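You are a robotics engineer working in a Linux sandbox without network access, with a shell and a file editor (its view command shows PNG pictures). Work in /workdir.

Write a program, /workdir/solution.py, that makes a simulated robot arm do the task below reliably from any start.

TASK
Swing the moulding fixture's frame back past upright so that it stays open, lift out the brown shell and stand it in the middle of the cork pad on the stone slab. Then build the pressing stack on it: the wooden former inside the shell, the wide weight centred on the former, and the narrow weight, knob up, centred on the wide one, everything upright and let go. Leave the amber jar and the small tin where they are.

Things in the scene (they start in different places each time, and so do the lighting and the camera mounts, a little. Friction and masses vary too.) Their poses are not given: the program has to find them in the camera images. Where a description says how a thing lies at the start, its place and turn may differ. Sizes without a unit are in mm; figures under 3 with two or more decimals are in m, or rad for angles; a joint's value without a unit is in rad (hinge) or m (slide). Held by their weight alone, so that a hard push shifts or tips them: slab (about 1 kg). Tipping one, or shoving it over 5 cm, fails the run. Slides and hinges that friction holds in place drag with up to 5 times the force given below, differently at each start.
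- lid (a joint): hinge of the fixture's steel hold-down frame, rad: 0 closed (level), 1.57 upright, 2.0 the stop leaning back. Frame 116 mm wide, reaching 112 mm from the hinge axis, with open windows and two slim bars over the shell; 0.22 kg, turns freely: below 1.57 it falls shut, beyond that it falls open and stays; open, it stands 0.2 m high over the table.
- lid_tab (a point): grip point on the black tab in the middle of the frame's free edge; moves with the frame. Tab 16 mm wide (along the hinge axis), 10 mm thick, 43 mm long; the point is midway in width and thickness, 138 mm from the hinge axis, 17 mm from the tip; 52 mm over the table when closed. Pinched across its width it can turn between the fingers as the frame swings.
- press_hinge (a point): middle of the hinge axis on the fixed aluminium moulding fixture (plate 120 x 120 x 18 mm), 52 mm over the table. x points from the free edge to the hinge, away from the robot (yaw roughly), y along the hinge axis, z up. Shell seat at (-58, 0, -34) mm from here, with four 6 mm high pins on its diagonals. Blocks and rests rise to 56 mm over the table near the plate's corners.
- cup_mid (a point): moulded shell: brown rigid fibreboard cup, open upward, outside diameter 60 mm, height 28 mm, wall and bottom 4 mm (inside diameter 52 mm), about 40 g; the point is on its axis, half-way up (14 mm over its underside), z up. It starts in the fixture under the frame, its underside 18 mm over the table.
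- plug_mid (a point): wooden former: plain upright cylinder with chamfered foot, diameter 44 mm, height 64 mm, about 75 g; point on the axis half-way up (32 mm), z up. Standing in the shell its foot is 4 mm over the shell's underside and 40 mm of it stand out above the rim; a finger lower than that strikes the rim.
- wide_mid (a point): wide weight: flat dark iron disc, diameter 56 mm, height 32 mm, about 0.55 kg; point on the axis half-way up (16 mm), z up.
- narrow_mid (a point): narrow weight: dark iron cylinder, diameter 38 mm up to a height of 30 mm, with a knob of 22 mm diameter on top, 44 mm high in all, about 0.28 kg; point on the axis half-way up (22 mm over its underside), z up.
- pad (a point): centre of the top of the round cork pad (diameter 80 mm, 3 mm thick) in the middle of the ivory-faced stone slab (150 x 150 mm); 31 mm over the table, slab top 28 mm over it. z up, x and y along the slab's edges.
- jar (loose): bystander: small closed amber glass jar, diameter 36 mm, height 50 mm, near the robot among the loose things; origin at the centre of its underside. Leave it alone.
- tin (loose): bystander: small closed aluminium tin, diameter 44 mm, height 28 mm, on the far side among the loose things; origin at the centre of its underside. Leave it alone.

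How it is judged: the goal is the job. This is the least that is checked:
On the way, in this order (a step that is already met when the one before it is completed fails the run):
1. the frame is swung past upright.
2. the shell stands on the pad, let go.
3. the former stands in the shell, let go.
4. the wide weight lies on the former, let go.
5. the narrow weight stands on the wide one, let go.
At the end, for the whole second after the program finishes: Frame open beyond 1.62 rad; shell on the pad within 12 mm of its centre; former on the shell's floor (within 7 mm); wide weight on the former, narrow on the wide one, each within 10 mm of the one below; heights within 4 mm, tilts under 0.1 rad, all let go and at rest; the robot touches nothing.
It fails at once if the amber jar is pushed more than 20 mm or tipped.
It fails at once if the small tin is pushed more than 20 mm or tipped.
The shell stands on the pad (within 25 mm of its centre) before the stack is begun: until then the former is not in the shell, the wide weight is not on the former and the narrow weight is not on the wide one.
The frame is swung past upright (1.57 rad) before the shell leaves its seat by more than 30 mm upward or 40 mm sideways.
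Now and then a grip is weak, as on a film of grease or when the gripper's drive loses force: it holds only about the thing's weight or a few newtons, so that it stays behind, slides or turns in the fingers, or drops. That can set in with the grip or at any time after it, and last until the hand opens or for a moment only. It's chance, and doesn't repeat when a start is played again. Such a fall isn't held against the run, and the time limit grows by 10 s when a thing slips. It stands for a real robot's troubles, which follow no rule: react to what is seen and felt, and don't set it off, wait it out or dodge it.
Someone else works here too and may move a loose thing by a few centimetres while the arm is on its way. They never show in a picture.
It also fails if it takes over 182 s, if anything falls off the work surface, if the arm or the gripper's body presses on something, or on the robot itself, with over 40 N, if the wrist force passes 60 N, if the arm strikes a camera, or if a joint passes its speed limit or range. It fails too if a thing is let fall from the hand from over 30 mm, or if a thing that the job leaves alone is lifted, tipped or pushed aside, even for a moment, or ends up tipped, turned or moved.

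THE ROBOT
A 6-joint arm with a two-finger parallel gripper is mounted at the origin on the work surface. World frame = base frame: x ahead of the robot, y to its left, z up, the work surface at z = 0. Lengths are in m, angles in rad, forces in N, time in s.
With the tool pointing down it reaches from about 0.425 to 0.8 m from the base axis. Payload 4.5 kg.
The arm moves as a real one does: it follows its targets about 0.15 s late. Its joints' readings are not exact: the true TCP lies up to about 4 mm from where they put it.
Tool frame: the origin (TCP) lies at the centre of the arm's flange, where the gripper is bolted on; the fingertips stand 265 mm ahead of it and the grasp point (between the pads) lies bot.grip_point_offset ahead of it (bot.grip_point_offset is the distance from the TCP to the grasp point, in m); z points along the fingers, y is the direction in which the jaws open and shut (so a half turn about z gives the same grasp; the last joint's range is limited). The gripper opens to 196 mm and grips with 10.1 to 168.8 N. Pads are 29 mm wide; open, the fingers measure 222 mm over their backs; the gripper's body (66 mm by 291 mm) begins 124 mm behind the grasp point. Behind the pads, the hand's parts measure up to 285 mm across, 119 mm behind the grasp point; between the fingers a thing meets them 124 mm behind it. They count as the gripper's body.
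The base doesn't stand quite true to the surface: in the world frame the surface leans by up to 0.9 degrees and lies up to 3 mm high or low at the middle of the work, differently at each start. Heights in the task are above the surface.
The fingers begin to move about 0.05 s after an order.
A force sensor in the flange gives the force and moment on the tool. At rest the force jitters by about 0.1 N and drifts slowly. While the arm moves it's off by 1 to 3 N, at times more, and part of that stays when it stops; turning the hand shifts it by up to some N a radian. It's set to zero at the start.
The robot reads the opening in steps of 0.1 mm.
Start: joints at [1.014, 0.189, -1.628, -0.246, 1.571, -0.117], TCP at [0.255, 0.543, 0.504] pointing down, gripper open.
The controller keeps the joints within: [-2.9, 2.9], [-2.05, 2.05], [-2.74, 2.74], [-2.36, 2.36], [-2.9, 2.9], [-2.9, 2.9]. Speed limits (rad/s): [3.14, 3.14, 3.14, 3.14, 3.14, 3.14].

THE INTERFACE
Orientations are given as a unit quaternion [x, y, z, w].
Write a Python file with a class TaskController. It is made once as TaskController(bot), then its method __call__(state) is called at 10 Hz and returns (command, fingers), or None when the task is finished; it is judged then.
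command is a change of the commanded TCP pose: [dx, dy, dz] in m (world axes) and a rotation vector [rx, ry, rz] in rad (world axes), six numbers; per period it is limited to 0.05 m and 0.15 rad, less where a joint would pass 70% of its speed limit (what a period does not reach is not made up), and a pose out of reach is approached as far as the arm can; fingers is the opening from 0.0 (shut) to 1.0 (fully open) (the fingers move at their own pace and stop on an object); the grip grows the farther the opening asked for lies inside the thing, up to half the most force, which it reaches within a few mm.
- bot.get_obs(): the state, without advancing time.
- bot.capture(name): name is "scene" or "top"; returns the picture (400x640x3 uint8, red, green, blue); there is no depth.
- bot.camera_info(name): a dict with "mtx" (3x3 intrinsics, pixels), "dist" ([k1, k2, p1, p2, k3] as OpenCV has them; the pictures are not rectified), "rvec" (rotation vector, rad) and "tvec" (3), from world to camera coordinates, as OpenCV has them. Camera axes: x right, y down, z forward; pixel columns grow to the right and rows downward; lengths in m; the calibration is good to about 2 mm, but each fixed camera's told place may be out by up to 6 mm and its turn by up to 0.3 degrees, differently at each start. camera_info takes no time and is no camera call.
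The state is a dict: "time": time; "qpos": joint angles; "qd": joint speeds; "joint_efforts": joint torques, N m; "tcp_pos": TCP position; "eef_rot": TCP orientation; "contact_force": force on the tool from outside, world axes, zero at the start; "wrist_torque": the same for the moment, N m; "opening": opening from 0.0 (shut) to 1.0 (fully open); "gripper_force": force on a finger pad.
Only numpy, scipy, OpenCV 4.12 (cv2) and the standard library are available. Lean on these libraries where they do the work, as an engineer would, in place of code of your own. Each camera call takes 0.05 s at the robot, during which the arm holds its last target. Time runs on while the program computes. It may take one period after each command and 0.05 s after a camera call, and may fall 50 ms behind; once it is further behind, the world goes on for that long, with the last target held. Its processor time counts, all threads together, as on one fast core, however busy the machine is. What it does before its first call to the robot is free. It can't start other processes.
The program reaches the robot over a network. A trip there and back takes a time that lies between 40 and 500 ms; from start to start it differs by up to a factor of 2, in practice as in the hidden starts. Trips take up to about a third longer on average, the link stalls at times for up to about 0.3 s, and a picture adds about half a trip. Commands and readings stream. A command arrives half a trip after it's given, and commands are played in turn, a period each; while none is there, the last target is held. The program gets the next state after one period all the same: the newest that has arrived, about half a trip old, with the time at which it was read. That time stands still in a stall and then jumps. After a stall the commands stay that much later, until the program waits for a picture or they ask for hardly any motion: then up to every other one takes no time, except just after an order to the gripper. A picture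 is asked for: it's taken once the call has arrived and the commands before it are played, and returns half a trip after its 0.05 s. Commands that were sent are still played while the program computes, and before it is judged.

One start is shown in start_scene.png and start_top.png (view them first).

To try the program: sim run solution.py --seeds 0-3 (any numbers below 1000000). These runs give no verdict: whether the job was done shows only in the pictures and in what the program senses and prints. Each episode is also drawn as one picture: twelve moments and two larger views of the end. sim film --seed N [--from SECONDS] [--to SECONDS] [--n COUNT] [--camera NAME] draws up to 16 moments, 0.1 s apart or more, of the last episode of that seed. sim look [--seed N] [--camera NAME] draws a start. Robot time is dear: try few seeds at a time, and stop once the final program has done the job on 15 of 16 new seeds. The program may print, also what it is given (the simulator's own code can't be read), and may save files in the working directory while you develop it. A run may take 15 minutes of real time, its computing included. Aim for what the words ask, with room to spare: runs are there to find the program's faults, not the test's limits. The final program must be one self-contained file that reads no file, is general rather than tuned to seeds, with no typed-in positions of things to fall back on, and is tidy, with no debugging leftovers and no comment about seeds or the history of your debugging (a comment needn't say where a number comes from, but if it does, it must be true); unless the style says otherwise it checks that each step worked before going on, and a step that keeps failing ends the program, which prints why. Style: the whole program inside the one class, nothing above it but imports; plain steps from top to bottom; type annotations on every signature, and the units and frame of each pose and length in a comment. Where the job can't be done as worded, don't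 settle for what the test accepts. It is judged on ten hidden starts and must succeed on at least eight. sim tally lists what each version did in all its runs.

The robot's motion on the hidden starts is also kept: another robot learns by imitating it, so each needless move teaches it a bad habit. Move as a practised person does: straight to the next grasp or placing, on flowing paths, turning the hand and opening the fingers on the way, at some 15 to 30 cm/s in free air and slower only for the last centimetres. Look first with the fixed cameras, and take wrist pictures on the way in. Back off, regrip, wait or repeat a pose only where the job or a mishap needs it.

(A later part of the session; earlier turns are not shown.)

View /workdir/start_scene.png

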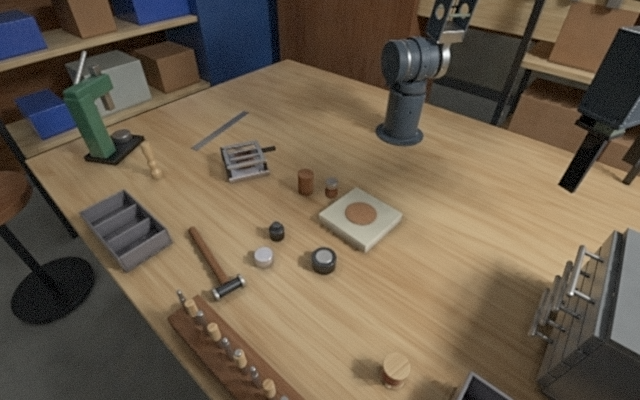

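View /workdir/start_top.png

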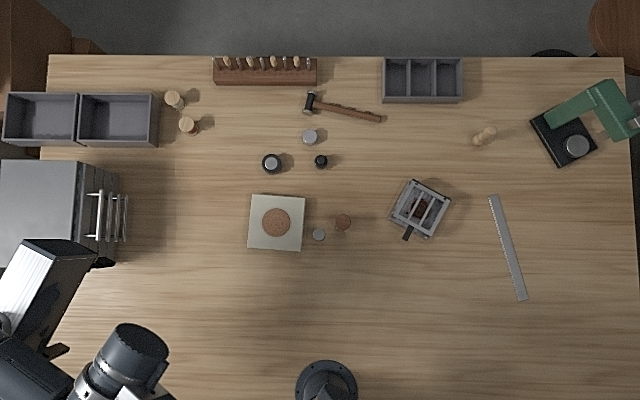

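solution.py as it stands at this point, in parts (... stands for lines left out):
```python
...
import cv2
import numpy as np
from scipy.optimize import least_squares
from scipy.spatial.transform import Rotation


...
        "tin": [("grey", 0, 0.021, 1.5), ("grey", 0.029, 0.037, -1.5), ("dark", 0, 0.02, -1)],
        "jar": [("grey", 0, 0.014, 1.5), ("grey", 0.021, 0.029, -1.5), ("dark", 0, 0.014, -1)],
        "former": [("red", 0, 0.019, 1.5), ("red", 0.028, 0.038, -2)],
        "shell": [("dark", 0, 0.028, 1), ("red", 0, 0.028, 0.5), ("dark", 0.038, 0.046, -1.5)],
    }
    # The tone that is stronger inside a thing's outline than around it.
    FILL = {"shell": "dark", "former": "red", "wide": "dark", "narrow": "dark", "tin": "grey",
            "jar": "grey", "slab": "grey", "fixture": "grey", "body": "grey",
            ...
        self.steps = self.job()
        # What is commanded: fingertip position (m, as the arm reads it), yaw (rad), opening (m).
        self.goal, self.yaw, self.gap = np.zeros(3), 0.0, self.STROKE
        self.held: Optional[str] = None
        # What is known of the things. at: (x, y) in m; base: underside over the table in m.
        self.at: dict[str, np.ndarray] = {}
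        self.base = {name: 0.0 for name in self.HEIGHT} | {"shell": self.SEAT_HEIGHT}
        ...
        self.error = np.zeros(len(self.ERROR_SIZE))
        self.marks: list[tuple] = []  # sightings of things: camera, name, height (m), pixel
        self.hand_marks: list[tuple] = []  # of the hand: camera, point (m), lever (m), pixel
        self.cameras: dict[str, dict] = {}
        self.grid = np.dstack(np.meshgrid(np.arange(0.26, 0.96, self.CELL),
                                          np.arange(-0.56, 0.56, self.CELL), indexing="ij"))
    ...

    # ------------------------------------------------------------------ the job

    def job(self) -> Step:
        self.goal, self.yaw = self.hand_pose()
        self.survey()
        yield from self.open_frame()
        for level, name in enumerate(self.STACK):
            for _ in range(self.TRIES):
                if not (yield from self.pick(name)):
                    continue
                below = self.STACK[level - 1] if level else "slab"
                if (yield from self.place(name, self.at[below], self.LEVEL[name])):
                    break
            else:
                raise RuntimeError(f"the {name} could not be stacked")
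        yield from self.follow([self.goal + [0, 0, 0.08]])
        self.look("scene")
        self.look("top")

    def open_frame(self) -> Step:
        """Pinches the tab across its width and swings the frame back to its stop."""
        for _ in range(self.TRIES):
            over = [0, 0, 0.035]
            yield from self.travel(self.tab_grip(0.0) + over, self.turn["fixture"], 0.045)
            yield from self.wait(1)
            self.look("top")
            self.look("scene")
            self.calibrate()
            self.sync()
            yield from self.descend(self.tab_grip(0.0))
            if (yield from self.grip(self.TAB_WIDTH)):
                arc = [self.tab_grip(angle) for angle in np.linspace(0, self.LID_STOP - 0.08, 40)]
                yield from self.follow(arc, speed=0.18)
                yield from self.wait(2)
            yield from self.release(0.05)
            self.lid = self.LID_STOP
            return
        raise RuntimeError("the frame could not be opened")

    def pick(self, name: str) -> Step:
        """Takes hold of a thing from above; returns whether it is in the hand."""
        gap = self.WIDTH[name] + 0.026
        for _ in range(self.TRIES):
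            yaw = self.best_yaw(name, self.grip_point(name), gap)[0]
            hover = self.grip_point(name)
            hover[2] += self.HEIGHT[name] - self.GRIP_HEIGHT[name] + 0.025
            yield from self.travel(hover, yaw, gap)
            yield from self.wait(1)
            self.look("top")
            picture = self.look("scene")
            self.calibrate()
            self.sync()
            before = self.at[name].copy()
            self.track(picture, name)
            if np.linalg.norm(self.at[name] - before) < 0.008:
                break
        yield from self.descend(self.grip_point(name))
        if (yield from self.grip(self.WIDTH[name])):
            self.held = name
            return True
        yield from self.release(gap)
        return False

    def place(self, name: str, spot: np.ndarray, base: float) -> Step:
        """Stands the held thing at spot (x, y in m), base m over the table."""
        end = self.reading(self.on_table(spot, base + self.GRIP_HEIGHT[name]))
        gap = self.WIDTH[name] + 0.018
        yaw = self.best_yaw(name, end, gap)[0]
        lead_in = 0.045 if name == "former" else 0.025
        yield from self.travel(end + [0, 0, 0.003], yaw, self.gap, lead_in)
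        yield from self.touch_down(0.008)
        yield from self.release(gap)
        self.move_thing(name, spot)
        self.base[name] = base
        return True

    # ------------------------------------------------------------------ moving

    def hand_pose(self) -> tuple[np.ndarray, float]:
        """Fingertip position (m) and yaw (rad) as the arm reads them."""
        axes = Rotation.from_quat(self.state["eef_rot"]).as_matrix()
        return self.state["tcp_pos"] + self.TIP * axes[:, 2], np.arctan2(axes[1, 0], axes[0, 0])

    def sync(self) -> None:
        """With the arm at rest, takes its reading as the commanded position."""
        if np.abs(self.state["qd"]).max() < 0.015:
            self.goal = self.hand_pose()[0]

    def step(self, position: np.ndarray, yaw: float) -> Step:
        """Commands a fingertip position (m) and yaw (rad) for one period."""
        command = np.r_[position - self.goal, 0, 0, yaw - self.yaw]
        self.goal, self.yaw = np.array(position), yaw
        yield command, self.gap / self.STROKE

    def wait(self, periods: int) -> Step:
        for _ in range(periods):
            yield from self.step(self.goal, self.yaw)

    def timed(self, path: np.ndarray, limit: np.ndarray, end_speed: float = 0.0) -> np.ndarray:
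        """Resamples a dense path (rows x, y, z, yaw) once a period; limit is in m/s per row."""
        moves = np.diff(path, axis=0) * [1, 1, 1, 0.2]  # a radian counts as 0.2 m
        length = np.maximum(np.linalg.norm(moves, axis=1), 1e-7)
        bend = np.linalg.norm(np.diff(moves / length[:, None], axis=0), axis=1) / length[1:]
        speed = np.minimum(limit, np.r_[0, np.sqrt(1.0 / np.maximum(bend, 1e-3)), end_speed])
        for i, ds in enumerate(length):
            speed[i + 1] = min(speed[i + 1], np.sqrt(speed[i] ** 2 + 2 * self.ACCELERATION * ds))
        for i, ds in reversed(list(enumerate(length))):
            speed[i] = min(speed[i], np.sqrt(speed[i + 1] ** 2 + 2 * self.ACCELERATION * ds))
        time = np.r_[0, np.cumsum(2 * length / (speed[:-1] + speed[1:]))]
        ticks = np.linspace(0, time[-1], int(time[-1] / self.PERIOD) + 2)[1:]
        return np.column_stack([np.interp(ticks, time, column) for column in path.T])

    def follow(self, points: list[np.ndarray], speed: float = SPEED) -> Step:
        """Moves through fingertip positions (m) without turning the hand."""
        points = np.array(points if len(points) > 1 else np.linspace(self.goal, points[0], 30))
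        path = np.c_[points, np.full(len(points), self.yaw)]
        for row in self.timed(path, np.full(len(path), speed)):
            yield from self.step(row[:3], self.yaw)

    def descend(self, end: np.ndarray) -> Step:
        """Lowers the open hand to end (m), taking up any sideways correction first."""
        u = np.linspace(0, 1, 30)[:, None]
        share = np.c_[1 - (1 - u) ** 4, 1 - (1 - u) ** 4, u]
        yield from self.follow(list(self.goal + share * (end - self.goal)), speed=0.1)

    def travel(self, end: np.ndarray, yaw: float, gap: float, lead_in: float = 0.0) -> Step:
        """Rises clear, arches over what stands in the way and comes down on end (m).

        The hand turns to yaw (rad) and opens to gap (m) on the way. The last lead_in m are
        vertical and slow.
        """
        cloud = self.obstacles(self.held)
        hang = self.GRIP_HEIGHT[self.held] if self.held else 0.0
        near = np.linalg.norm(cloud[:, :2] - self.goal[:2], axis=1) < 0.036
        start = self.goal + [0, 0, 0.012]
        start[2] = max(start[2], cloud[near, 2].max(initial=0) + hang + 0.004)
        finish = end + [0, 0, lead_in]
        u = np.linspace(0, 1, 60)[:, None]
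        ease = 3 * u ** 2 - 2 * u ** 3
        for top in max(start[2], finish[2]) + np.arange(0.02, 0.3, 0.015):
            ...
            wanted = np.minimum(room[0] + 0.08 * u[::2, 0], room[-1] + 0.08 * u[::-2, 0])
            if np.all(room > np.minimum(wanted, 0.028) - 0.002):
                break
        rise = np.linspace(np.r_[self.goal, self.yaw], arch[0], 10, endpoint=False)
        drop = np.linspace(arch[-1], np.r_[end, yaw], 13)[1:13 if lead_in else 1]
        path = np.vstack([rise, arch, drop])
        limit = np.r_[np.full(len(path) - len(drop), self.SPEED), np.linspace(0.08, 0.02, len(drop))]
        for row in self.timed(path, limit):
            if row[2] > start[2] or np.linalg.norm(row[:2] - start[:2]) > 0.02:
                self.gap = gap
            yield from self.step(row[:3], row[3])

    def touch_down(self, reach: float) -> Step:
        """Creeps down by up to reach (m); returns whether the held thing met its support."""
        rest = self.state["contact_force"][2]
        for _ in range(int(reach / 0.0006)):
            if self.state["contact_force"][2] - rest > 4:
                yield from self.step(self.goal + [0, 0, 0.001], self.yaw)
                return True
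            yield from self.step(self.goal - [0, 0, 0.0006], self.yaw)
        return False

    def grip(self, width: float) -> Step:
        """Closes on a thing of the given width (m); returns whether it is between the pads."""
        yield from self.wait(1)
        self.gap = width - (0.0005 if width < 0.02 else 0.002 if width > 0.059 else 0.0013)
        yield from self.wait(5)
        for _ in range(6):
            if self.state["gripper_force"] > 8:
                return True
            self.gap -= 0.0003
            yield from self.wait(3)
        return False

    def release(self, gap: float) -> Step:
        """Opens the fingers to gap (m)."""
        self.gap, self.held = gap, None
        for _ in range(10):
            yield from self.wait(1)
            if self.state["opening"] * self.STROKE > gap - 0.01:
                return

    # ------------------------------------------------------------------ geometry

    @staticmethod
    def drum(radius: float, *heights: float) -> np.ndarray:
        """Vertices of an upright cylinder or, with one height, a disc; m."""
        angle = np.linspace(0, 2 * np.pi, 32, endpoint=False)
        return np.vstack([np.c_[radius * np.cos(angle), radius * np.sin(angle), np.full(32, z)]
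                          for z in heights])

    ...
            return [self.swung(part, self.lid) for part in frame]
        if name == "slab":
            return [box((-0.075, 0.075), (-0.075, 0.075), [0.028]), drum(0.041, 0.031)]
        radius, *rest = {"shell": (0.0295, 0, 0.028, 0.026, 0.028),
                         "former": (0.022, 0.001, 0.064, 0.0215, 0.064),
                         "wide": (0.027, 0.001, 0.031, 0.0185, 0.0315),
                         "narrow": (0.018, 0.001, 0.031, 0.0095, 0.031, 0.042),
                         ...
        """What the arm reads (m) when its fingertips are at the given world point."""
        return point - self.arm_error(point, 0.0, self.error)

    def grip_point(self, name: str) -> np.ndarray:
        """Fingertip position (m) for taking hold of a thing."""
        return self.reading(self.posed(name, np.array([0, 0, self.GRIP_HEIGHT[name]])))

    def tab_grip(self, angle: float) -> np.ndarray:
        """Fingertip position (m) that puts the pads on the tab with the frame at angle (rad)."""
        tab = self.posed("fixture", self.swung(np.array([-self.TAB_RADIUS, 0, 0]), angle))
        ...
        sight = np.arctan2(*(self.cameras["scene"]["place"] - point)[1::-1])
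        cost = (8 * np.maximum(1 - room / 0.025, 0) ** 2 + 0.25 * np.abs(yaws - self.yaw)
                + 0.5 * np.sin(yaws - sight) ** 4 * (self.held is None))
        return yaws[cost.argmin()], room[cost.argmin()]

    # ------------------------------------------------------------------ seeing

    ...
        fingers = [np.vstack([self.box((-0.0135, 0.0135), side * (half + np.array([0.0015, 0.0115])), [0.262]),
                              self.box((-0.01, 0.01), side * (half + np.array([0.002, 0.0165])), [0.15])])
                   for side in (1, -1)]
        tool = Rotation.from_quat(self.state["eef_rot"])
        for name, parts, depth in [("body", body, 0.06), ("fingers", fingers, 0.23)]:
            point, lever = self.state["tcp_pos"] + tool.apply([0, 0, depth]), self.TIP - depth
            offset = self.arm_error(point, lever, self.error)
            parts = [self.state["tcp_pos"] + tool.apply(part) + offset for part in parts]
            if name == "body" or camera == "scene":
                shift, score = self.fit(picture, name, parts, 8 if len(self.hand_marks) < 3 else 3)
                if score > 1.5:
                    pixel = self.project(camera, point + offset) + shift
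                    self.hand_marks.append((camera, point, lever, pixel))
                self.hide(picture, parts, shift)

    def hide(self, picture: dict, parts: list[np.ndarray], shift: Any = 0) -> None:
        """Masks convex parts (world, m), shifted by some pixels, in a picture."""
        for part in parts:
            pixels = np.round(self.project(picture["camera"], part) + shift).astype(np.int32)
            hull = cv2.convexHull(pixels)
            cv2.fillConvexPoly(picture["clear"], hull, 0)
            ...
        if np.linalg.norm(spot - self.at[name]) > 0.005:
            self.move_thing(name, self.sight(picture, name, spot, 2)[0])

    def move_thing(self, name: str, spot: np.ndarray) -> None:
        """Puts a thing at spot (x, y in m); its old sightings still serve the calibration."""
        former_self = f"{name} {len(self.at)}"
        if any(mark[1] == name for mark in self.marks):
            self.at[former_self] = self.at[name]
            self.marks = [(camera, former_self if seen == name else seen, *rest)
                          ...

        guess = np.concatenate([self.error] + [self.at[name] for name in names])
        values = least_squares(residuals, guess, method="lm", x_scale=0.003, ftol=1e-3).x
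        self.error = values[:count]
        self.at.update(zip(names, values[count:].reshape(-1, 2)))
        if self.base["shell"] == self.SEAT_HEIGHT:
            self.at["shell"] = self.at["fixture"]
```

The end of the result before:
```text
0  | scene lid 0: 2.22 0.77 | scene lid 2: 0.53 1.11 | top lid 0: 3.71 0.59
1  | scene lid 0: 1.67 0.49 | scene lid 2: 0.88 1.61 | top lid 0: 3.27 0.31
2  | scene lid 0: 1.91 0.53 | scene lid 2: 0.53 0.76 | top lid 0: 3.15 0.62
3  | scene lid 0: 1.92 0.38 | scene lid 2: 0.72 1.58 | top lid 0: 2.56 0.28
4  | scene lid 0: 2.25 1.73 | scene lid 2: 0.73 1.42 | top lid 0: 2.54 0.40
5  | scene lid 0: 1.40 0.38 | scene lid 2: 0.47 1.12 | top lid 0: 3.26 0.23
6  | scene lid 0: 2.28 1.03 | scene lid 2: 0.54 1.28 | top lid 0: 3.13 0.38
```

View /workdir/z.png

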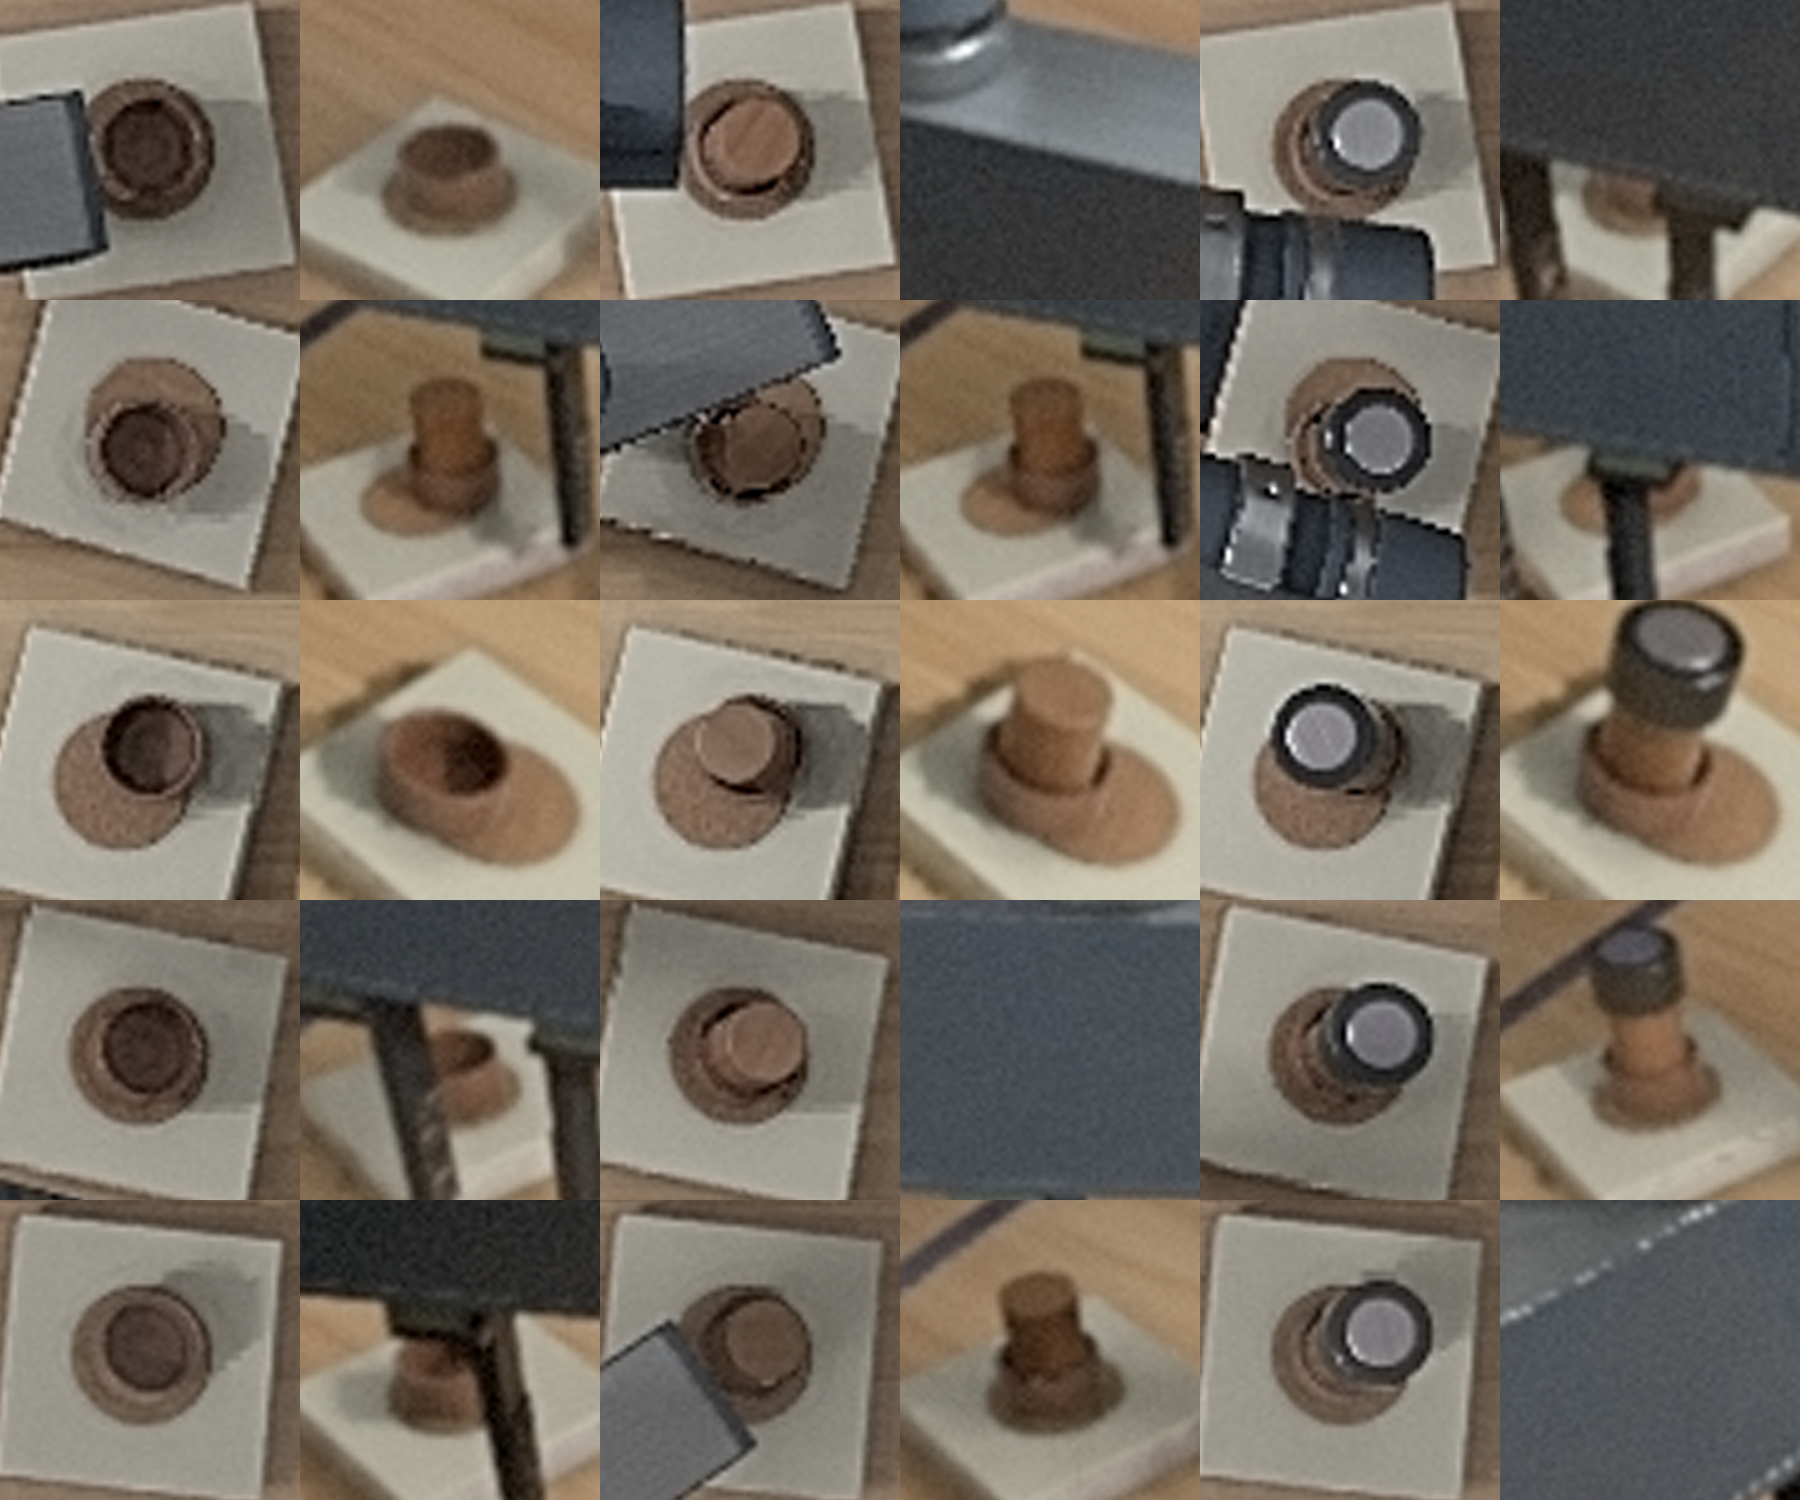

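```bash
cd /workdir; python3 - <<'E'
s=open('solution.py').read()
def rep(a,b):
    global s
    assert s.count(a)==1,a
    s=s.replace(a,b)
def between(a,b,new):
    global s
    i=s.index(a);j=s.index(b,i);s=s[:i]+new+s[j:]
between('    def job(','    # ------------------------------------------------------------------ moving','''    def job(self) -> Step:
        self.goal, self.yaw = self.lookout = self.hand_pose()
        self.survey()
        yield from self.make_room_for_frame()
        yield from self.open_frame()
        while self.stacked < len(self.STACK):
            name = self.STACK[self.stacked]
            if not (yield from self.pick(name)) or not (yield from self.stack(name)):
                yield from self.recover(name)
            elif self.stacked == len(self.STACK) and not (yield from self.withdraw()):
                yield from self.recover(name)
        print("The stack is built.")

    def make_room_for_frame(self) -> Step:
        """Sets aside anything that the hand could no longer reach under the open frame."""
        for name in self.STACK[1:]:
            while self.room_with_frame_open(name, self.at[name]) < 0.01:
                spot = self.free_spot(name)
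                if not (yield from self.pick(name)) or not (yield from self.set_down(name, spot)):
                    yield from self.recover(name)

    def open_frame(self) -> Step:
        """Pinches the tab across its width and swings the frame back to its stop."""
        while self.lid == 0:
            yield from self.travel(self.tab_grip(0.0) + [0, 0, 0.035], self.turn["fixture"], 0.04)
            yield from self.observe(both=True)
            yield from self.descend(self.tab_grip(0.0))
            swung = yield from self.grip(self.TAB_WIDTH, 0.0005)
            if swung:
                arc = [self.tab_grip(angle) for angle in np.linspace(0, self.LID_STOP - 0.08, 40)]
                swung = yield from self.follow(arc, 0.18)
                yield from self.wait(2)
            # With the tab still between the pads up here, the frame is past upright.
            swung = swung and self.holding()
            yield from self.release(0.05)
            self.lid = self.LID_STOP
            if not swung:
                self.trouble = "the tab slipped out of the fingers"
                yield from self.recover("frame")

    def pick(self, name: str) -> Step:
        """Takes hold of a thing from above; returns whether it is in the hand."""
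        gap = self.WIDTH[name] + 0.026
        over = self.HEIGHT[name] - self.GRIP_HEIGHT[name] + 0.025  # fingertips 25 mm over its top
        if self.base[name] == self.SEAT_HEIGHT and name == "shell":  # located by the seat's pins
            yield from self.travel(self.grip_point(name), self.turn["fixture"], gap, over)
        else:
            for _ in range(3):
                aim = self.grip_point(name)
                yaw, room = self.best_yaw(name, aim, gap)
                if room < 0.003:
                    raise RuntimeError(f"there is no room for the hand around the {name}")
                yield from self.travel(aim + [0, 0, over], yaw, gap)
                seen = yield from self.observe(both=name == "former" or not self.hand_marks)
                if name not in seen and not self.just_surveyed:
                    self.trouble = f"the {name} is not where it was"
                    return False
                pose = np.r_[self.grip_point(name), yaw][None]
                room_now = self.clearance(pose, gap, self.obstacles(name))[0]
                if np.linalg.norm(pose[0, :3] - aim) < 0.01 and room_now > min(room - 0.003, 0.01):
                    break
            else:
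                self.trouble = f"the {name} does not keep still"
                return False
            yield from self.descend(self.grip_point(name))
        self.just_surveyed = False
        if not (yield from self.grip(self.WIDTH[name], 0.0016)):
            self.trouble = f"the fingers did not close on the {name}"
            return False
        self.held = name
        return True

    def stack(self, name: str) -> Step:
        """Puts the held thing on top of the stack; returns whether it came to stand there."""
        below = self.STACK[self.stacked - 1] if self.stacked else "slab"
        over = self.base[below] + self.HEIGHT[below] - self.LEVEL[name] + 0.025
        end = self.hand_point(name, self.at[below], self.LEVEL[name])
        yaw = self.best_yaw(name, end, self.WIDTH[name] + 0.018)[0]
        if not (yield from self.travel(end + [0, 0, over], yaw, self.gap)):
            return False
        yield from self.observe(both=False)
        if not (yield from self.lower(name, self.at[below], self.LEVEL[name])):
            return False
        self.stacked += 1
        return True

    def set_down(self, name: str, spot: np.ndarray) -> Step:
        """Stands the held thing on the table at spot (x, y in m); returns whether it did."""
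        end = self.hand_point(name, spot, 0.0)
        yaw = self.best_yaw(name, end, self.WIDTH[name] + 0.018)[0]
        return ((yield from self.travel(end + [0, 0, 0.03], yaw, self.gap))
                and (yield from self.lower(name, spot, 0.0)))

    def lower(self, name: str, spot: np.ndarray, base: float) -> Step:
        """Lowers the held thing at spot (x, y in m) until it stands, base m over the table."""
        end = self.hand_point(name, spot, base)
        if np.linalg.norm((end - self.goal)[:2]) > 0.006:
            yield from self.follow([np.r_[end[:2], self.goal[2]]])
        early = yield from self.touch_down(end)
        if not self.holding():
            self.trouble = f"the {name} slipped out of the fingers"
            return False
        if early is None or (early > 0.005 and self.stands_too_high(name, spot, base, early)):
            self.trouble = f"the {name} did not seat"
            return False
        yield from self.release(self.WIDTH[name] + 0.018)
        self.move_thing(name, spot)
        self.base[name] = base
        return True

    def withdraw(self) -> Step:
        """Lifts the hand off the stack; returns whether the top weight is seen in its place."""
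        yield from self.follow([self.goal + [0, 0, 0.08]])
        yield from self.wait(2)
        name = self.STACK[-1]
        spot, score, _ = self.sight(self.look("scene"), name, self.at[name], 3)
        self.trouble = f"the {name} is not seen on the stack"
        return score > 1.5 and np.linalg.norm(spot - self.at[name]) < 0.008

    def recover(self, name: str) -> Step:
        """After a mishap: empties the hand, clears the cameras' view and takes stock."""
        print(f"{self.state['time']:.1f} s: {self.trouble}")
        self.mishaps[name] = self.mishaps.get(name, 0) + 1
        if self.held and self.holding():
            yield from self.set_down(self.held, self.free_spot(self.held))
        if self.held and self.holding():
            raise RuntimeError(f"{self.trouble}, and it cannot be set down")
        if self.mishaps[name] >= self.TRIES:
            raise RuntimeError(f"{self.trouble}, after {self.TRIES} tries")
        yield from self.release(max(self.gap, self.WIDTH.get(name, 0.03) + 0.018))
        yield from self.follow([self.goal + [0, 0, 0.05]])
        yield from self.travel(*self.lookout, self.gap)
        yield from self.wait(2)
        self.take_stock()

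''')
between('    def follow(','    def travel(','''    def play(self, rows: np.ndarray, gap: Optional[float] = None, clear: float = 0.0) -> Step:
        """Commands rows (x, y, z, yaw), opening to gap (m) once above the height clear (m).

        Returns False, after braking, if what was in the fingers is lost on the way.
        """
        loaded = self.holding()
        for row in rows:
            if loaded and not self.holding():
                self.trouble = f"the {self.held or 'tab'} slipped out of the fingers"
                yield from self.step((self.goal + row[:3]) / 2, self.yaw)
                return False
            if gap is not None and row[2] >= clear:
                self.gap = gap
            yield from self.step(row[:3], row[3])
        return True

    def follow(self, points: list[np.ndarray], speed: float = SPEED) -> Step:
        """Moves through fingertip positions (m) at up to speed (m/s) without turning the hand."""
        points = np.array(points if len(points) > 1 else np.linspace(self.goal, points[0], 30))
        path = np.c_[points, np.full(len(points), self.yaw)]
        return (yield from self.play(self.timed(path, np.full(len(path), speed))))

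    def glide(self, end: np.ndarray) -> np.ndarray:
        """A path (m) down to end that takes up any sideways correction first."""
        u = np.linspace(0, 1, 30)[:, None]
        return self.goal + np.c_[1 - (1 - u) ** 4, 1 - (1 - u) ** 4, u] * (end - self.goal)

    def descend(self, end: np.ndarray) -> Step:
        """Lowers the open hand to end (m)."""
        yield from self.follow(list(self.glide(end)), 0.12)

''')
rep('''        near = np.linalg.norm(cloud[:, :2] - self.goal[:2], axis=1) < 0.036
        start = self.goal + [0, 0, 0.012]
        start[2] = max(start[2], cloud[near, 2].max(initial=0) + hang + 0.004)
''','''        near = np.linalg.norm(cloud[:, :2] - self.goal[:2], axis=1) < 0.036
        start = self.goal + [0, 0, 0.025 if self.held else 0.0]
        start[2] = max(start[2], cloud[near, 2].max(initial=0) + hang + 0.004)
''')
between('        rise = np.linspace(','    def release(','''        rise = np.linspace(np.r_[self.goal, self.yaw], arch[0], 10, endpoint=False)
        drop = np.linspace(arch[-1], np.r_[end, yaw], 13)[1:13 if lead_in else 1]
        path = np.vstack([rise, arch, drop])
        limit = np.r_[np.full(len(path) - len(drop), self.SPEED), np.full(len(drop), 0.12)]
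        return (yield from self.play(self.timed(path, limit), gap, start[2]))

    def touch_down(self, end: np.ndarray) -> Step:
        """Comes down on end (m) until the held thing is felt to rest on something.

        Returns how far above end that was (m), or None if nothing was met.
        """
        path = np.c_[self.glide(end + [0, 0, 0.0015]), np.full(30, self.yaw)]
        limit = np.minimum(0.08, 0.006 + 4 * (path[:, 2] - path[-1, 2]))
        creep = path[-1] - np.outer(np.arange(1, 14), [0, 0, 0.0006, 0])
        rest = self.state["contact_force"][2]
        for row in np.vstack([self.timed(path, limit, 0.006), creep]):
            if self.state["contact_force"][2] - rest > 4.5:
                height = self.hand_pose()[0][2]
                yield from self.step(np.r_[self.goal[:2], min(height, self.goal[2] + 0.002)], self.yaw)
                return height - end[2]
            if not self.holding():
                break
            yield from self.step(row[:3], self.yaw)
        return None

    def holding(self) -> bool:
        """Whether something keeps the fingers from closing to the commanded opening."""
        return self.state["gripper_force"] > 0.3 and self.gap < 0.06

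    def grip(self, width: float, squeeze: float) -> Step:
        """Closes to squeeze m inside a thing's width (m); returns whether the pads bear on it."""
        yield from self.wait(1)
        self.gap = width - squeeze
        for period in range(16):
            opening = self.state["opening"] * self.STROKE
            yield from self.wait(1)
            steady = abs(self.state["opening"] * self.STROKE - opening) < 0.0015
            if steady and self.state["gripper_force"] > 3:
                opening = self.state["opening"] * self.STROKE
                self.gap = opening - min(squeeze, 0.0006)  # some 20 N: it slides before it crushes
                return abs(opening - width) < 0.003
            if period == 10:
                self.gap -= 0.001
        return False

''')
rep('''            if self.state["opening"] * self.STROKE > gap - 0.01:''','''            if self.state["opening"] * self.STROKE > gap - 0.012:''')
between('    def grip_point(','    def tab_grip(','''    def hand_point(self, name: str, spot: np.ndarray, base: float) -> np.ndarray:
        """Fingertip position (m) that holds a thing at spot (x, y), base m over the table."""
        return self.reading(self.on_table(spot, base + self.GRIP_HEIGHT[name]))

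    def grip_point(self, name: str) -> np.ndarray:
        """Fingertip position (m) for taking hold of a thing where it stands."""
        return self.hand_point(name, self.at[name], self.base[name])

''')
rep('''        return yaws[cost.argmin()], room[cost.argmin()]
''','''        clutter = self.clutter[np.linalg.norm(self.clutter[:, :2] - point[:2], axis=1) < 0.08]
        if len(clutter):
            cost += 2 * np.clip(1 - self.clearance(poses, gap, clutter) / 0.012, 0, 1.5) ** 2
        return yaws[cost.argmin()], room[cost.argmin()]

    def room_with_frame_open(self, name: str, spot: np.ndarray) -> float:
        """Clearance (m) of the hand around a thing at spot (x, y in m) once the frame is open."""
        lid, self.lid = self.lid, self.LID_STOP
        room = self.best_yaw(name, self.hand_point(name, spot, 0.0), self.WIDTH[name] + 0.026)[1]
        self.lid = lid
        return room

    def free_spot(self, name: str) -> np.ndarray:
        """The nearest place (x, y in m) on the table where a thing can stand and be retaken."""
        spots = self.grid[::4, ::4].reshape(-1, 2)
        spots = spots[(np.abs(np.linalg.norm(spots, axis=1) - 0.58) < 0.13) & (np.abs(spots[:, 1]) < 0.35)]
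        distance = KDTree(np.vstack([self.obstacles(name), self.clutter])[:, :2]).query(spots)[0]
        spots = spots[distance > self.WIDTH[name] / 2 + 0.03]
        origin = self.goal[:2] if self.held else self.at[name]
        for spot in spots[np.argsort(np.linalg.norm(spots - origin, axis=1))]:
            if self.room_with_frame_open(name, spot) > 0.02:
                return spot
        raise RuntimeError(f"there is no free place for the {name}")
''')
rep('from scipy.spatial.transform','from scipy.spatial import KDTree\nfrom scipy.spatial.transform')
rep('''        radius, *rest = {"shell": (0.0295, 0, 0.028, 0.026, 0.028),
                         "former":''','''        if name == "shell":
            return [drum(0.0255, 0.028), drum(0.0295, 0.028)]
        radius, *rest = {"former":''')
rep('''[("dark", 0, 0.028, 1), ("red", 0, 0.028, 0.5), ("dark", 0.038, 0.046, -1.5)]''','''[("dark", 0, 0.024, 1), ("red", 0, 0.028, 0.5), ("dark", 0.038, 0.046, -1.5)]''')
rep('''        self.held: Optional[str] = None
''','''        self.lookout = (self.goal, self.yaw)  # a hand pose that leaves both cameras a free view
        self.held: Optional[str] = None
        self.stacked = 0  # how many things of the stack are in place
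        self.trouble = ""
        self.mishaps: dict[str, int] = {}
        self.just_surveyed = False
''')
rep('''        self.cameras: dict''','''        self.usual_score: dict[str, float] = {}  # of each thing, seen from the side
        self.cameras: dict''')
rep('''                if score > 1.5:
''','''                if score > 1.5 and still and not (name == "fingers" and self.held):
''')
rep('''        tool = Rotation.from_quat(self.state["eef_rot"])
''','''        tool = Rotation.from_quat(self.state["eef_rot"])
        still = np.abs(self.state["qd"]).max() < 0.06
''')
rep('''                self.hide(picture, parts, shift)
''','''                self.hide(picture, parts)
        if self.held:
            foot = self.state["tcp_pos"] + tool.apply([0, 0, self.TIP + self.GRIP_HEIGHT[self.held]])
            self.hide(picture, [foot + offset + self.drum(self.WIDTH[self.held] / 2, 0, self.HEIGHT[self.held])])
''')
rep('''parts: list[np.ndarray], shift: Any = 0) -> None:
        """Masks convex parts (world, m), shifted by some pixels, in a picture."""''','''parts: list[np.ndarray]) -> None:
        """Masks convex parts (world, m) in a picture."""''')
rep('part) + shift).astype(np.int32)','part)).astype(np.int32)')
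between('    def find(','    def move_thing(','''    def candidates(self, top: dict, scene: dict, name: str, free: np.ndarray) -> list[np.ndarray]:
        """The likeliest places (x, y in m) of a thing among the free grid cells."""
        tones = self.plan(top, self.HEIGHT[name])
        likeness = np.zeros(free.shape)
        for tone, inner, outer, weight in self.RINGS[name]:
            n = int(outer / self.CELL)
            radius = np.hypot(*np.mgrid[-n:n + 1, -n:n + 1]) * self.CELL
            ring = ((radius >= inner) & (radius <= outer)).astype(np.float32)
            likeness += weight * cv2.filter2D(tones[tone], -1, ring / ring.sum())
        if name == "former":  # faint from above, but plainly red from the side at every height
            side = np.minimum(self.plan(scene, 0.015)["red"], self.plan(scene, 0.05)["red"])
            likeness += 1.5 * cv2.blur(side, (7, 7))
        likeness[~free] = 0
        spots = []
        while likeness.max() > 0.2 and len(spots) < (5 if name in self.WIDTH else 1):
            spots.append(self.grid.reshape(-1, 2)[likeness.argmax()])
            likeness[np.linalg.norm(self.grid - spots[-1], axis=2) < 0.035] = 0
        return spots

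    def find(self, top: dict, scene: dict, name: str, guesses: list[tuple[np.ndarray, float]]) -> None:
        """Settles on the guess (x, y and underside height, m) that both cameras bear out best."""
        found = []
        for spot, self.base[name] in guesses:
            spot, from_above, top_mark = self.sight(top, name, spot, 5)
            _, from_side, scene_mark = self.sight(scene, name, spot, 2 if self.error.any() else 7)
            found.append((from_above + from_side, from_side, spot, self.base[name], [top_mark, scene_mark]))
        score, from_side, spot, base, marks = max(found, key=lambda f: f[0], default=(0,) * 5)
        if score < self.LEAST_SCORE[name]:
            raise RuntimeError(f"the {name} is not to be seen standing upright")
        self.move_thing(name, spot)
        self.base[name], self.usual_score[name] = base, from_side
        self.marks += marks

    def find_turn(self, picture: dict, name: str, spot: np.ndarray, span: float) -> np.ndarray:
        """Fits a thing's yaw, within span (rad) of the present one; returns its (x, y) in m."""
        for span, step, shifts in [(span, 0.06, self.square(3, 1)), (0.05, 0.004, self.square(0.5, 0.25))]:
            yaws, scores = self.turn[name] + np.arange(-span, span + step / 2, step), []
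            for self.turn[name] in yaws:
                outline = self.outline(picture["camera"], self.parts(name, spot), 3.0 if step > 0.01 else 1.3)
                scores.append(self.match(picture, name, outline, shifts, False).max())
            self.turn[name] = yaws[np.argmax(scores)]
            spot = self.sight(picture, name, spot, 4)[0]
        return spot

    def away_from(self, names: list[str], margin: float) -> np.ndarray:
        """The grid cells near the arm's reach that lie margin m clear of the named things."""
        free = np.abs(np.linalg.norm(self.grid, axis=2) - 0.61) < 0.27
        for name in names:
            radius = self.WIDTH.get(name, 0.13) / 2
            free &= np.linalg.norm(self.grid - self.at[name], axis=2) > radius + margin
        return free

    def survey(self) -> None:
        """Finds everything on the table with both cameras."""
        top, scene = self.look("top"), self.look("scene")
        order = ["slab", "fixture", "wide", "narrow", "tin", "jar", "former"]
        for i, name in enumerate(order):
            spots = self.candidates(top, scene, name, self.away_from(order[:i], 0.02))
            if name not in self.WIDTH:
                spots = [self.find_turn(top, name, spot, 1.2) for spot in spots]
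            self.find(top, scene, name, [(spot, 0.0) for spot in spots])
            if name in ("tin", "former"):  # the faint things come last, with the cameras agreed
                self.calibrate()
        tones = self.plan(top, 0.02)
        odd = (tones["red"] > 0.9) | (tones["grey"] > 0.8) | (tones["dark"] > 0.95)
        odd = cv2.morphologyEx(odd.astype(np.uint8), cv2.MORPH_OPEN, np.ones((3, 3))) > 0
        self.clutter = self.on_table(self.grid[odd & self.away_from(order, 0.015)], 0.03)

    def take_stock(self) -> None:
        """Finds out anew how the frame stands, how much of the stack there is and what is where."""
        top, scene = self.look("top"), self.look("scene")
        self.lid = 0.0
        if self.fit(top, "fixture", self.parts("fixture"), 1)[1] < 1.4:
            self.lid = self.LID_STOP
        elif self.stacked:
            raise RuntimeError("the frame has fallen shut")
        self.track(scene, "slab")
        middle, placed = self.at["slab"], ["tin", "jar"]
        top_level, self.stacked = self.stacked, 0
        for level in reversed(range(1 if self.lid == 0 else 0, len(self.STACK))):
            name = self.STACK[level]
            spots = self.candidates(top, scene, name, self.away_from(placed, 0.012))
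            guesses = [(spot, self.surface(spot)) for spot in spots]
            if level <= top_level:
                guesses.append((middle, self.LEVEL[name]))
            if name == "shell":
                guesses.append((self.at["fixture"], self.SEAT_HEIGHT))
            self.find(top, scene, name, guesses)
            placed.append(name)
            below = self.STACK[level - 1] if level else "slab"
            if self.base[name] == self.LEVEL[name] and level <= top_level:
                offset = np.linalg.norm(self.at[name] - self.at[below])
                if level or offset < 0.006:  # it stands on the stack, so the stack below it stands
                    self.stacked = level + int(offset < 0.006)
                    break
        self.calibrate()
        self.just_surveyed = True

    def surface(self, spot: np.ndarray) -> float:
        """Height (m) over the table of what a thing at spot (x, y in m) would stand on."""
        for name, half, height in (("slab", 0.075, 0.028), ("fixture", 0.06, self.SEAT_HEIGHT)):
            local = Rotation.from_rotvec([0, 0, -self.turn[name]]).apply(np.r_[spot - self.at[name], 0])
            if np.abs(local).max() < half:
                on_pad = name == "slab" and np.linalg.norm(local) < 0.04
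                return self.HEIGHT["slab"] if on_pad else height
        return 0.0

    def observe(self, both: bool) -> Step:
        """With the hand at rest, refines the calibration; returns the things seen from the side."""
        yield from self.wait(2)
        scene = self.look("scene")
        if both:
            self.look("top")
        self.calibrate()
        self.sync()
        loose = [name for name in self.usual_score if name not in ("fixture", self.held)
                 and name not in self.STACK[:self.stacked]]
        return [name for name in loose if self.track(scene, name)]

    def track(self, scene: dict, name: str) -> bool:
        """Follows a thing that someone may have moved; returns whether it was seen."""
        usual, spot = self.usual_score[name], self.at[name]
        there, score, _ = self.sight(scene, name, spot, 1)
        if score > 0.85 * usual and np.linalg.norm(there - spot) < 0.005:
            return True
        view = dict(scene, clear=scene["clear"].copy())
        for other, width in self.WIDTH.items():
            if other not in (name, self.held):
                self.hide(view, [self.posed(other, self.drum(width / 2, 0, self.HEIGHT[other]))])
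        score = max(score, self.sight(view, name, spot, 1)[1])
        there, best, _ = self.sight(view, name, spot, 22)
        if np.linalg.norm(there - spot) < 0.007 or best < max(0.65 * usual, score + 0.2):
            return score > 0.5 * usual
        if name == "slab":
            if self.stacked:
                return False
            there = self.find_turn(view, name, there, 0.3)
        there, _, mark = self.sight(view, name, there, 1)
        self.move_thing(name, there)
        self.marks.append(mark)
        return True

    def stands_too_high(self, name: str, spot: np.ndarray, base: float, early: float) -> bool:
        """Tells a thing that rests early (m) above base (m) from one that slid down in the grip."""
        if name != "former":  # only the former has an edge to catch on
            return False
        self.held = None
        scene, scores = self.look("scene"), []
        self.held = name
        for self.base[name] in (base, base + early):
            scores.append(self.sight(scene, name, spot, 1)[1])
        return early > 0.015 and scores[1] > scores[0]

''')
rep('''        former_self = f"{name} {len(self.at)}"
''','''        earlier = f"{name} {len(self.at)}"
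''')
s=s.replace('former_self','earlier')
rep('''    # The tone that is stronger''','''    # The least that a thing's outline scores in both cameras together when it is there.
    LEAST_SCORE = {"slab": 4.0, "fixture": 2.5, "wide": 5.0, "narrow": 4.0, "tin": 2.5, "jar": 2.0,
                   "former": 2.5, "shell": 2.5}
    # The tone that is stronger''')
rep('''        self.error = values[:count]
''','''        # What the arm has put down stays where the arm read it.
        for placed in set(self.WIDTH) & set(self.at) - set(names):
            spot = self.on_table(self.at[placed], 0.0)
            change = self.arm_error(spot, 0.0, values[:count]) - self.arm_error(spot, 0.0, self.error)
            self.at[placed] = self.at[placed] + change[:2]
        self.error = values[:count]
''')
rep('''        if self.base["shell"] == self.SEAT_HEIGHT:
''','''        if "shell" not in names and self.base["shell"] == self.SEAT_HEIGHT:
''')
rep('''if self.base[name] == self.SEAT_HEIGHT and name == "shell":  # located by the seat's pins''','''if name == "shell" and name not in self.mishaps:  # it sits between the seat's pins''')
open('solution.py','w').write(s)
E
cat > off2.py <<'E'
exec(open('off.py').read().split('A=pickle')[0])
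T=[];S={}
for k,d in enumerate(D):
    c=solution.TaskController(Bot(d));o=c.find
    def f(top,scene,name,g):
        o(top,scene,name,g);S.setdefault(name,[]).append((c.sight(top,name,c.at[name],1)[1],c.usual_score[name]))
    c.find=f;c.survey();c.goal,c.yaw=c.hand_pose();c.yaw=c.turn['fixture']
    rooms=[c.room_with_frame_open(n,c.at[n])*1e3 for n in c.STACK[1:]]
    print(k,np.round(rooms),len(c.clutter),[c.free_spot(n)-c.at[n] for n,r in zip(c.STACK[1:],rooms) if r<10])
    im=d['top'][0].copy()
    for u in c.project('top',c.clutter):im[int(u[1]+.5),int(u[0]+.5)]=(255,0,255)
    c.lid=2.
    for n in c.STACK[1:]:
        p=c.grip_point(n);g=c.WIDTH[n]+.026;y=c.best_yaw(n,p,g)[0];M=solution.Rotation.from_rotvec([0,0,y])
        for s in(1,-1):cv2.polylines(im,[cv2.convexHull(np.round(c.project('top',p+M.apply(c.box((-.0145,.0145),(s*g/2,s*g/2+s*.014),[.02])))).astype(np.int32))],True,(0,255,0))
    T.append(im[90:290,160:480])
for n,v in S.items():print(n,np.min(v,0),np.min(np.sum(v,1)).round(1))
T+=[T[0]*0]*4
cv2.imwrite('z.png',np.vstack([np.hstack(T[i*6:i*6+6]) for i in range(6)])[...,::-1])
E
python3 off2.py
```

View /workdir/z.png

```text
0 [43. 46. 25.] 1543 []
1 [27. 27. 39.] 1555 []
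2 [55. 25. 68.] 1405 []
3 [33. 86. 38.] 1699 []
4 [30. 38. 61.] 1095 []
5 [41. 26. 25.] 1370 []
6 [25. 25. 24.] 1054 []
7 [ 34. -30.  25.] 1381 [array([0.04, 0.05])]
8 [83. 26. 24.] 1299 []
9 [28. 30. 45.] 1431 []
10 [30. 27. 25.] 1189 []
11 [24. 63. 35.] 1552 []
12 [38. 26. 41.] 1829 []
13 [24. 23. 22.] 1211 []
14 [28. 26. 49.] 1629 []
15 [48. 60. 24.] 1268 []
16 [28. 54. 45.] 1886 []
17 [28. 51. 25.] 1107 []
18 [118.  74.  46.] 1544 []
19 [137.  27.  26.] 1232 []
20 [40. 44. 51.] 1519 []
21 [27. 26. 25.] 1074 []
22 [25. 28. 26.] 1532 []
23 [52. 26. 25.] 1495 []
24 [28. 24. 69.] 1352 []
25 [10. 22. 53.] 1178 []
26 [40. 24. 27.] 1347 []
27 [25. 26. 61.] 1571 []
28 [98. 65. 60.] 1516 []
29 [23. 54. 88.] 1449 []
30 [118.  24.  26.] 1538 []
31 [25. 26. 25.] 1216 []
slab [4.24 2.32] 6.9
fixture [2.25 1.25] 4.2
wide [3.76 3.25] 7.3
narrow [3.55 3.4 ] 7.5
tin [2.66 2.03] 5.2
jar [2.21 1.77] 4.5
former [0.99 1.62] 3.8
```

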